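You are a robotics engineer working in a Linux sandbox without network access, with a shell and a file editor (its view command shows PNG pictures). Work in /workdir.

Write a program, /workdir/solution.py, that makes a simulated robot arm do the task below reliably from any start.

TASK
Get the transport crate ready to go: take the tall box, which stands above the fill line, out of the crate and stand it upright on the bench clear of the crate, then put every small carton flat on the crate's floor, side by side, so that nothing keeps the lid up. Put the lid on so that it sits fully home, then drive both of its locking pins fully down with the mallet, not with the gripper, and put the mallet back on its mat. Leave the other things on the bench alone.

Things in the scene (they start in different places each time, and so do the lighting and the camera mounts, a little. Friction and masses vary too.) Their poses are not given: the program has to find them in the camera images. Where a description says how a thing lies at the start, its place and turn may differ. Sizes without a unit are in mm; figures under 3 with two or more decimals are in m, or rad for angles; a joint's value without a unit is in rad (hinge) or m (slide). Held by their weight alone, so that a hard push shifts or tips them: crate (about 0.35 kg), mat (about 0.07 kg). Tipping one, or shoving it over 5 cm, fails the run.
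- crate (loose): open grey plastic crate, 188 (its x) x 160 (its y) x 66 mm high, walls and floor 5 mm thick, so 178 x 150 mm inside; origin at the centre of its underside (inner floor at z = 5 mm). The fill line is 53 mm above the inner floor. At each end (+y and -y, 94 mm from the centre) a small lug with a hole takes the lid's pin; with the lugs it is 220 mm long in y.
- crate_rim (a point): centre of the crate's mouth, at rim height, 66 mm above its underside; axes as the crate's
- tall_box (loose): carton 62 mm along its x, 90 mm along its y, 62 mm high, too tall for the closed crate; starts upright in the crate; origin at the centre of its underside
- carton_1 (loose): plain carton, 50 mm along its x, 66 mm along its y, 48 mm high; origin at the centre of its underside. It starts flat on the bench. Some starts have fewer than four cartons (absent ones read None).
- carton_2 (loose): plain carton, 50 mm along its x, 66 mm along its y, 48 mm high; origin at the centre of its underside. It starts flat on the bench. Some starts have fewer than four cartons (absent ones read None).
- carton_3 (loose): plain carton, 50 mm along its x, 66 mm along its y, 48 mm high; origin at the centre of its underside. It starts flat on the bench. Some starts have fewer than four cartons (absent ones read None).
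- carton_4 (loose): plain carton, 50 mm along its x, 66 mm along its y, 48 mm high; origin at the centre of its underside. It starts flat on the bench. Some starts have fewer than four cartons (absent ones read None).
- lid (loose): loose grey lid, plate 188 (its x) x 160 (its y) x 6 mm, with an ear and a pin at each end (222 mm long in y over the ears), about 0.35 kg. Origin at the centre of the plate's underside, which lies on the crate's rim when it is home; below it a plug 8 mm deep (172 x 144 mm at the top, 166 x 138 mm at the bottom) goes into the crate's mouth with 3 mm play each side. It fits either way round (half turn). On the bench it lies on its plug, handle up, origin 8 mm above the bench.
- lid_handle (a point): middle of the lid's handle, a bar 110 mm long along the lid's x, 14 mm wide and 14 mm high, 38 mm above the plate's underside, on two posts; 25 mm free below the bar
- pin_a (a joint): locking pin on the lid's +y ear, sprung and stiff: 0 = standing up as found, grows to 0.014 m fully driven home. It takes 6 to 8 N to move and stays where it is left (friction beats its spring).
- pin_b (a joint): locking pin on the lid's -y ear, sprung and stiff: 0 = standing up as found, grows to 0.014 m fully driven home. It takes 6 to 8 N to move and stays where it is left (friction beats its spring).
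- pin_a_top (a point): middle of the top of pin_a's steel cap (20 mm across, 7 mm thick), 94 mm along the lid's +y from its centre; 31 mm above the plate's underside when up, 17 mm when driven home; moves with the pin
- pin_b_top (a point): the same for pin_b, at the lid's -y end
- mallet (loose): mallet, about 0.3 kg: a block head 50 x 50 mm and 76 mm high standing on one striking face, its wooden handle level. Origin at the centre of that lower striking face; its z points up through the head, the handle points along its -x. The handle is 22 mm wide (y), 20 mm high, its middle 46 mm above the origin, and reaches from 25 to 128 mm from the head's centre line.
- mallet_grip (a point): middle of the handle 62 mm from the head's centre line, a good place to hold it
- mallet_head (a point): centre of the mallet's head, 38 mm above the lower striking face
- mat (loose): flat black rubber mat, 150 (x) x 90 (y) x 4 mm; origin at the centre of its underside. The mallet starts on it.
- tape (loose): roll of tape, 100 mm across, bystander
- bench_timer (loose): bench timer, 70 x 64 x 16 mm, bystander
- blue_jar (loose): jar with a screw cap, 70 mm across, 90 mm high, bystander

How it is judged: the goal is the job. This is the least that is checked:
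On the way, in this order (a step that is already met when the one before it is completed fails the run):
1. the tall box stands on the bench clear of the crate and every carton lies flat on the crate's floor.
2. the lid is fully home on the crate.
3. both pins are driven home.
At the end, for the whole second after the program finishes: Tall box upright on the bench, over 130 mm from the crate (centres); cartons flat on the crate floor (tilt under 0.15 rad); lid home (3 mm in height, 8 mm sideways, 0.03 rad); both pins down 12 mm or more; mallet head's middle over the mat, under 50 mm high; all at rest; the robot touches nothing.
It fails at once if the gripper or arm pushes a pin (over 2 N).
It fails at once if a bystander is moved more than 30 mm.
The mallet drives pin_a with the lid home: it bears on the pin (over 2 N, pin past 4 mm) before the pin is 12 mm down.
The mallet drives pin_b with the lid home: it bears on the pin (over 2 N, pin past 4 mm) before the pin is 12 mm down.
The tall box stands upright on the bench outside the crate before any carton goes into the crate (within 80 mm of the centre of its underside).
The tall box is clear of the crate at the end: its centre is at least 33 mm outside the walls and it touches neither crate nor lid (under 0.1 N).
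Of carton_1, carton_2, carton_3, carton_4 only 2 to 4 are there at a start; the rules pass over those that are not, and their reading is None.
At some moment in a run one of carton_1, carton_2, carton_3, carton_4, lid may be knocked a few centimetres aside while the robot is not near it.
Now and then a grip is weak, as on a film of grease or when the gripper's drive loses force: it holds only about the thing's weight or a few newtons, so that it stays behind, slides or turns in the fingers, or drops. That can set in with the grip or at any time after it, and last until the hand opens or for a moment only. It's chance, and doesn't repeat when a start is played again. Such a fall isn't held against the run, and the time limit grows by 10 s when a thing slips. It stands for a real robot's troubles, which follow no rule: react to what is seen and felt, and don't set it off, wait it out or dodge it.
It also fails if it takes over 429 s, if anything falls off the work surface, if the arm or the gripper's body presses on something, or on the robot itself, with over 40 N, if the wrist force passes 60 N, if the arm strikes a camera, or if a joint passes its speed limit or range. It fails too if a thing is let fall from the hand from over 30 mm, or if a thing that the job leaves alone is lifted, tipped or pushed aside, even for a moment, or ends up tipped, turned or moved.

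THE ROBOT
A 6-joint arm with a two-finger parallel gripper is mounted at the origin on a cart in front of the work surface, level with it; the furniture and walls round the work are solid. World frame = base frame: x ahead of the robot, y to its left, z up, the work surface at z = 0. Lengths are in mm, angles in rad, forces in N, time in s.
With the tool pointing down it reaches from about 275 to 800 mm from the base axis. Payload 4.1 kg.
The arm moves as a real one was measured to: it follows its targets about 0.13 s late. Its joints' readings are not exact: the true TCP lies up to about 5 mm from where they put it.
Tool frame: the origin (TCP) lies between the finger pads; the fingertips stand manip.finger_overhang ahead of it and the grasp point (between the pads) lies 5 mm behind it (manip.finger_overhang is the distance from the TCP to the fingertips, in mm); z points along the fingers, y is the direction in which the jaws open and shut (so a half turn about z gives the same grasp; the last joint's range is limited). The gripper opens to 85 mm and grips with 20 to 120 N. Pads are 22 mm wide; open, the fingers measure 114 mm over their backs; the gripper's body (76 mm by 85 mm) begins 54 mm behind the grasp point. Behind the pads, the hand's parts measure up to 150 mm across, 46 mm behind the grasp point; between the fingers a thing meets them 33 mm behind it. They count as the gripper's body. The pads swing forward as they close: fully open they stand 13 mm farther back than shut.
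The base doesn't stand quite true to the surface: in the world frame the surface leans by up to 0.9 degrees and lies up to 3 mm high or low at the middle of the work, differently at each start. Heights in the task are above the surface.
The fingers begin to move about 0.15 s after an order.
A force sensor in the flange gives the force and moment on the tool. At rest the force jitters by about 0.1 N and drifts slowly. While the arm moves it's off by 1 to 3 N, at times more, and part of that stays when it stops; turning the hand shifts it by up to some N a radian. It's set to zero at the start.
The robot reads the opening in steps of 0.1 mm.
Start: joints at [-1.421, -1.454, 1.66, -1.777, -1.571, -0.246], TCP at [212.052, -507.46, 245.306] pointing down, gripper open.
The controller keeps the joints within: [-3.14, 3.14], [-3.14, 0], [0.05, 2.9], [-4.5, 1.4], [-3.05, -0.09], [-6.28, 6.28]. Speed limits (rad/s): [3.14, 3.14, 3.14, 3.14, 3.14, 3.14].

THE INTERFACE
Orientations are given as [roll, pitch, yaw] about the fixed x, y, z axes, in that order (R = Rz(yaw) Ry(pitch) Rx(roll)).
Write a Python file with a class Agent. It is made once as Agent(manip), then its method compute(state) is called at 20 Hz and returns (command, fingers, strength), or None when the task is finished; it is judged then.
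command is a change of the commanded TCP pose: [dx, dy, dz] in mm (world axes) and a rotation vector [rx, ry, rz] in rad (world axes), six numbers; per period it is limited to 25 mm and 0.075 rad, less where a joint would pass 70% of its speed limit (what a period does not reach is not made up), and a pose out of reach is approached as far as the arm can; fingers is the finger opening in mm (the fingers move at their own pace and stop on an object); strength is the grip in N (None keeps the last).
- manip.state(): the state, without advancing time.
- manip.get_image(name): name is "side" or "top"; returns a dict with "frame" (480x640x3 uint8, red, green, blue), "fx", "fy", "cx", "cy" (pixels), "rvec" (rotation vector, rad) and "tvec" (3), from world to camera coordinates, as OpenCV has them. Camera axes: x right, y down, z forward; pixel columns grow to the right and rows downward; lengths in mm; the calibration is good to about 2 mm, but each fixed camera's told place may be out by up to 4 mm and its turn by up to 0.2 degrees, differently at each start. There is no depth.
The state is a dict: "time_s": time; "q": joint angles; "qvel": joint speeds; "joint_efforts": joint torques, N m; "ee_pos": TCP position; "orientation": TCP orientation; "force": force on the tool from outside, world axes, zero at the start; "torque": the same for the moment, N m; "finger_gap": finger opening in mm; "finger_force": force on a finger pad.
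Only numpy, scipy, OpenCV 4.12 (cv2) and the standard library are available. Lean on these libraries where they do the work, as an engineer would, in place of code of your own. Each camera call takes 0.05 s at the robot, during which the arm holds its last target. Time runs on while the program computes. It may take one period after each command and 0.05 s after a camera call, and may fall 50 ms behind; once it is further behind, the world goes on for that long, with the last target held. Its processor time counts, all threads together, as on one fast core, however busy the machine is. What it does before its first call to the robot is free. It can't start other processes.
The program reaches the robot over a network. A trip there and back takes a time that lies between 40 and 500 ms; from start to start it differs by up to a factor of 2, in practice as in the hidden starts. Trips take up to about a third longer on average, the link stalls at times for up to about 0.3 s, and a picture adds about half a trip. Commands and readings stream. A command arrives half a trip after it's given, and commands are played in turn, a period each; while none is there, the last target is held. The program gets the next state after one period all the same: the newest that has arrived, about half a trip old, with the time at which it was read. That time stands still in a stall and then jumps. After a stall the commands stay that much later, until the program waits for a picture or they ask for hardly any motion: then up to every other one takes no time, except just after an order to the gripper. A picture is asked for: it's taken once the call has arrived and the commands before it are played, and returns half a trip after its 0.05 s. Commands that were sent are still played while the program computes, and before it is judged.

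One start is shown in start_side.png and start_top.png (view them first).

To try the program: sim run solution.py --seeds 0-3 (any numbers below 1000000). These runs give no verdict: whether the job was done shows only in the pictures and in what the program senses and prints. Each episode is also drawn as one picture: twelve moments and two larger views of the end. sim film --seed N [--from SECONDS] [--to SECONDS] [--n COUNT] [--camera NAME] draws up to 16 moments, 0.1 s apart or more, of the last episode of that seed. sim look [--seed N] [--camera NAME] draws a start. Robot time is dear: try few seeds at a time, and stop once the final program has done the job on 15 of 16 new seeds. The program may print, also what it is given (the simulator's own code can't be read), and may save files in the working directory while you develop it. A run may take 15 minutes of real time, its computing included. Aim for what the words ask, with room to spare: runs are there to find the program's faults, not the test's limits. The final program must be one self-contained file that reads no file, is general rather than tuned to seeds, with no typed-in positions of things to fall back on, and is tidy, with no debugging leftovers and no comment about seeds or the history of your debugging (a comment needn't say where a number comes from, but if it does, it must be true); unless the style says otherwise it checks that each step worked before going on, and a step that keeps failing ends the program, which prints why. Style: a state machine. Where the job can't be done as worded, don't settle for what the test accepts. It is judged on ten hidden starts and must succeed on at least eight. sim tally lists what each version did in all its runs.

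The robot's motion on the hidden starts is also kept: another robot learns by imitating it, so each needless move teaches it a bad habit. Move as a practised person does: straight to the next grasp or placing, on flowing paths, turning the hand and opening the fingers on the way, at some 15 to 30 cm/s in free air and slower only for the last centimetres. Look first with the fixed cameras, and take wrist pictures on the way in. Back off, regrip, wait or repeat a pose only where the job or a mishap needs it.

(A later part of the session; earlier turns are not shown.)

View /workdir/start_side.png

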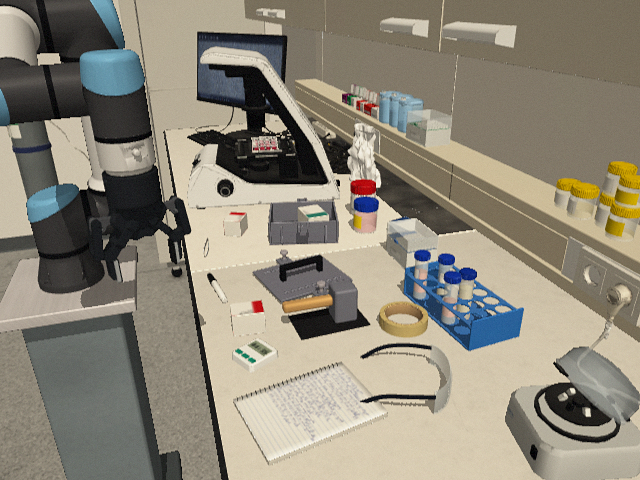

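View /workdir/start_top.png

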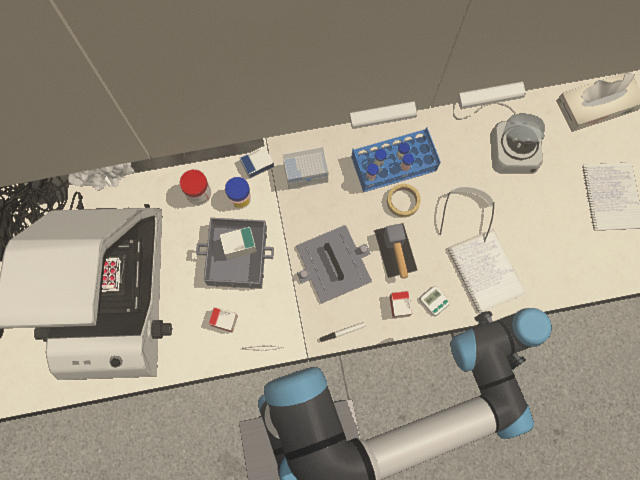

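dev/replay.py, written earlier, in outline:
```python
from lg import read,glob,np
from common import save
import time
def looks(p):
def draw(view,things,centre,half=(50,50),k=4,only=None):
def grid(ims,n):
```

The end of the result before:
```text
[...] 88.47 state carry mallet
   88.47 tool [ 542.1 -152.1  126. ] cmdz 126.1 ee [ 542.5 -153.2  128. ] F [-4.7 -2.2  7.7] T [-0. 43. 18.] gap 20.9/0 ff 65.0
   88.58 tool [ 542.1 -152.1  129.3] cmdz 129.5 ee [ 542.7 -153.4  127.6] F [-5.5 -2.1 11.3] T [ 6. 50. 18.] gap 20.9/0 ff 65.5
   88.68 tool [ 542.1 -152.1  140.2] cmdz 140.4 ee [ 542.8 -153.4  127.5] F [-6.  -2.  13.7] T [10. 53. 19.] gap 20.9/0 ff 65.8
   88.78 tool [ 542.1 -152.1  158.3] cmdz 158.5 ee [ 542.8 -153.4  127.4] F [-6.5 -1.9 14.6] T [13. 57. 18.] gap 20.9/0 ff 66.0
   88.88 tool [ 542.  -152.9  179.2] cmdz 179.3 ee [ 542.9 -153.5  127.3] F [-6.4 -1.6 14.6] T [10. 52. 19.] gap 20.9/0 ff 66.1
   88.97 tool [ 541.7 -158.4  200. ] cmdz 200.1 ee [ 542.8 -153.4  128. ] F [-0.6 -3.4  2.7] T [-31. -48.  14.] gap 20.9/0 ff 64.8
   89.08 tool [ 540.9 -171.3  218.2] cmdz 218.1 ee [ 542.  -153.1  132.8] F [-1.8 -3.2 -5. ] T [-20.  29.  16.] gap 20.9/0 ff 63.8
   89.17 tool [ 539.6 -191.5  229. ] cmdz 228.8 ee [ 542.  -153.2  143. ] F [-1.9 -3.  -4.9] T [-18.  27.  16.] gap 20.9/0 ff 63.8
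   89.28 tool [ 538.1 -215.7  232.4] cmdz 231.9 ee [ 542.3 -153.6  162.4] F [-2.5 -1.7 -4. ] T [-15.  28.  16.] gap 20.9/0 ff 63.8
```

```bash
cd /workdir/dev; export OMP_NUM_THREADS=1 OPENBLAS_NUM_THREADS=1; nproc; cat > t_conf.py <<'E'
from replay import *
import pickle,sys
from multiprocessing import Pool
def one(p):
    rng=np.random.default_rng(0); rows=[]
    for t,st,V,things,job,cal,tool in looks(p):
        if not things or len(V)!=1 or V[0].name!='side': continue
        if p=='491_550' and t>28 or p=='491_74' and t>51.5: continue
        for th in things:
            if th.shape in (CRATE,MAT) or np.linalg.norm((th.outline-tool[:3,3])[:,:2],axis=1).min()>90: continue
            if job[2] and np.linalg.norm(th.pose-tool@np.linalg.inv(job[1]))<1: continue
            oth=[x for x in things if x is not th]; sh=th.shape
            for d in (0,0,6,10,10,15,15,20,20,30,45):
                a=rng.uniform(0,2*np.pi); pose=nudged(th.pose,d*np.array([np.cos(a),np.sin(a),0]),UP*rng.normal()*d/400)
                s0=refine(sh,pose,V,oth,FREE[:,:0],((1.5,),))
                if s0.expected<10: break
                f=refine(sh,pose,V,oth,reaches=((2,1.5),))
                n=search(sh,[nudged(pose,0,UP*y) for y in (0,-.5,.5)],V,oth,60,.25)
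                rows.append((p,t,sh.name,d,a,s0.score,s0.expected,f.score,sh.displacement(f.pose,pose),n.score,n.expected,sh.displacement(n.pose,pose)))
    return rows
if __name__=='__main__':
    R=sum(Pool(4).map(one,'139_322 139_672 491_372 491_550 491_64 491_74 640_265 669_236'.split()),[])
    pickle.dump(R,open('conf.pkl','wb'))
    for r in R[::1]:
        if r[3]==0 and (r[5]<.55 or r[9]>r[5]+.08 or r[7]>r[5]+.08): print('%s %.1f %s %d %.1f stay %.2f/%.0f ref %.2f d%.1f near %.2f/%.0f d%.1f'%r)
E
time python t_conf.py | uniq -w 14
```

```text
1
139_322 24.1 carton 0 0.7 stay 0.42/26 ref 0.41 d1.7 near 0.76/8 d54.1
139_322 33.0 carton 0 5.3 stay 0.36/16 ref 0.44 d8.6 near 0.33/65 d70.0
139_322 49.9 carton 0 3.1 stay 0.09/10 ref 0.13 d8.6 near 0.50/35 d18.5
491_372 20.3 carton 0 3.9 stay 0.55/73 ref 0.54 d0.7 near 0.54/73 d0.7
491_372 48.6 carton 0 2.3 stay 0.42/45 ref 0.42 d2.7 near 0.51/38 d5.6
491_550 11.9 carton 0 4.2 stay 0.54/61 ref 0.55 d2.2 near 0.56/61 d2.6
491_64 36.2 carton 0 1.7 stay 0.43/15 ref 0.45 d3.0 near 0.47/19 d4.1
491_74 30.8 carton 0 1.7 stay 0.79/69 ref 0.86 d3.8 near 0.89/73 d4.4
491_74 39.0 carton 0 6.1 stay 0.79/56 ref 0.87 d4.2 near 0.92/55 d3.9
491_74 39.7 carton 0 1.8 stay 0.74/69 ref 0.79 d3.3 near 0.82/65 d3.5
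491_74 48.1 carton 0 2.1 stay 0.51/13 ref 0.65 d4.7 near 0.56/15 d5.6
640_265 39.6 carton 0 1.1 stay 0.71/27 ref 0.77 d12.8 near 0.82/32 d10.7
669_236 47.4 carton 0 6.2 stay 0.37/35 ref 0.37 d0.3 near 0.39/33 d1.1

real	0m51.795s
user	2m42.698s
sys	0m1.004s
```

```bash
cd /workdir/dev; cat > t_conf2.py <<'E'
import pickle,numpy as np
R=pickle.load(open('conf.pkl','rb'))
def rule(r,m,dm):
    p,t,n,d,a,s,e,f,fd,ns,ne,nd=r
    return max(s,f*(fd<dm))<.33 or any(sc>s+m and dd>dm and sc*(ee+2)>s*(e+2) for sc,dd,ee in ((f,fd,e),(ns,nd,ne)))
for m,dm in ((.1,6),(.15,6),(.15,8),(.2,6),(.25,6)):
    print(m,dm)
    for n in ('carton','tall box','lid','mallet'):
        print('  %-9s'%n,' '.join('%d:%.2f'%(d,np.mean([rule(r,m,dm) for r in R if r[2]==n and r[3]==d and r[6]>=18])) for d in (0,6,10,15,20,30,45)), sum(r[2]==n and r[3]==0 and r[6]>=18 for r in R)//2)
for r in R:
    if r[6]>=18 and ((r[3]>=15 and not rule(r,.15,6)) or (r[3]==0 and rule(r,.15,6))): print('%s %.1f %s %d %.1f stay %.2f/%.0f ref %.2f d%.1f near %.2f/%.0f d%.1f'%r)
E
python t_conf2.py
```

```text
0.1 6
  carton    0:0.02 6:0.90 10:0.99 15:1.00 20:1.00 30:1.00 45:1.00 57
  tall box  0:0.00 6:1.00 10:1.00 15:1.00 20:1.00 30:1.00 45:1.00 12
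  lid       0:0.00 6:0.73 10:0.98 15:1.00 20:1.00 30:1.00 45:1.00 31
  mallet    0:0.00 6:0.85 10:1.00 15:1.00 20:1.00 30:1.00 45:1.00 13
0.15 6
  carton    0:0.00 6:0.90 10:0.99 15:1.00 20:1.00 30:1.00 45:1.00 57
  tall box  0:0.00 6:1.00 10:1.00 15:1.00 20:1.00 30:1.00 45:1.00 12
  lid       0:0.00 6:0.67 10:0.97 15:1.00 20:1.00 30:1.00 45:1.00 31
  mallet    0:0.00 6:0.85 10:1.00 15:1.00 20:1.00 30:1.00 45:1.00 13
0.15 8
  carton    0:0.00 6:0.22 10:0.97 15:1.00 20:1.00 30:1.00 45:1.00 57
  tall box  0:0.00 6:0.17 10:1.00 15:1.00 20:1.00 30:1.00 45:1.00 12
  lid       0:0.00 6:0.23 10:0.95 15:1.00 20:1.00 30:1.00 45:1.00 31
  mallet    0:0.00 6:0.31 10:1.00 15:1.00 20:1.00 30:1.00 45:1.00 13
0.2 6
  carton    0:0.00 6:0.86 10:0.98 15:1.00 20:1.00 30:1.00 45:1.00 57
  tall box  0:0.00 6:1.00 10:1.00 15:1.00 20:1.00 30:1.00 45:1.00 12
  lid       0:0.00 6:0.53 10:0.95 15:1.00 20:1.00 30:1.00 45:1.00 31
  mallet    0:0.00 6:0.85 10:1.00 15:1.00 20:1.00 30:1.00 45:1.00 13
0.25 6
  carton    0:0.00 6:0.78 10:0.97 15:1.00 20:1.00 30:1.00 45:1.00 57
  tall box  0:0.00 6:0.92 10:1.00 15:1.00 20:1.00 30:1.00 45:1.00 12
  lid       0:0.00 6:0.43 10:0.93 15:1.00 20:1.00 30:1.00 45:1.00 31
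  mallet    0:0.00 6:0.85 10:1.00 15:1.00 20:1.00 30:1.00 45:1.00 13
```

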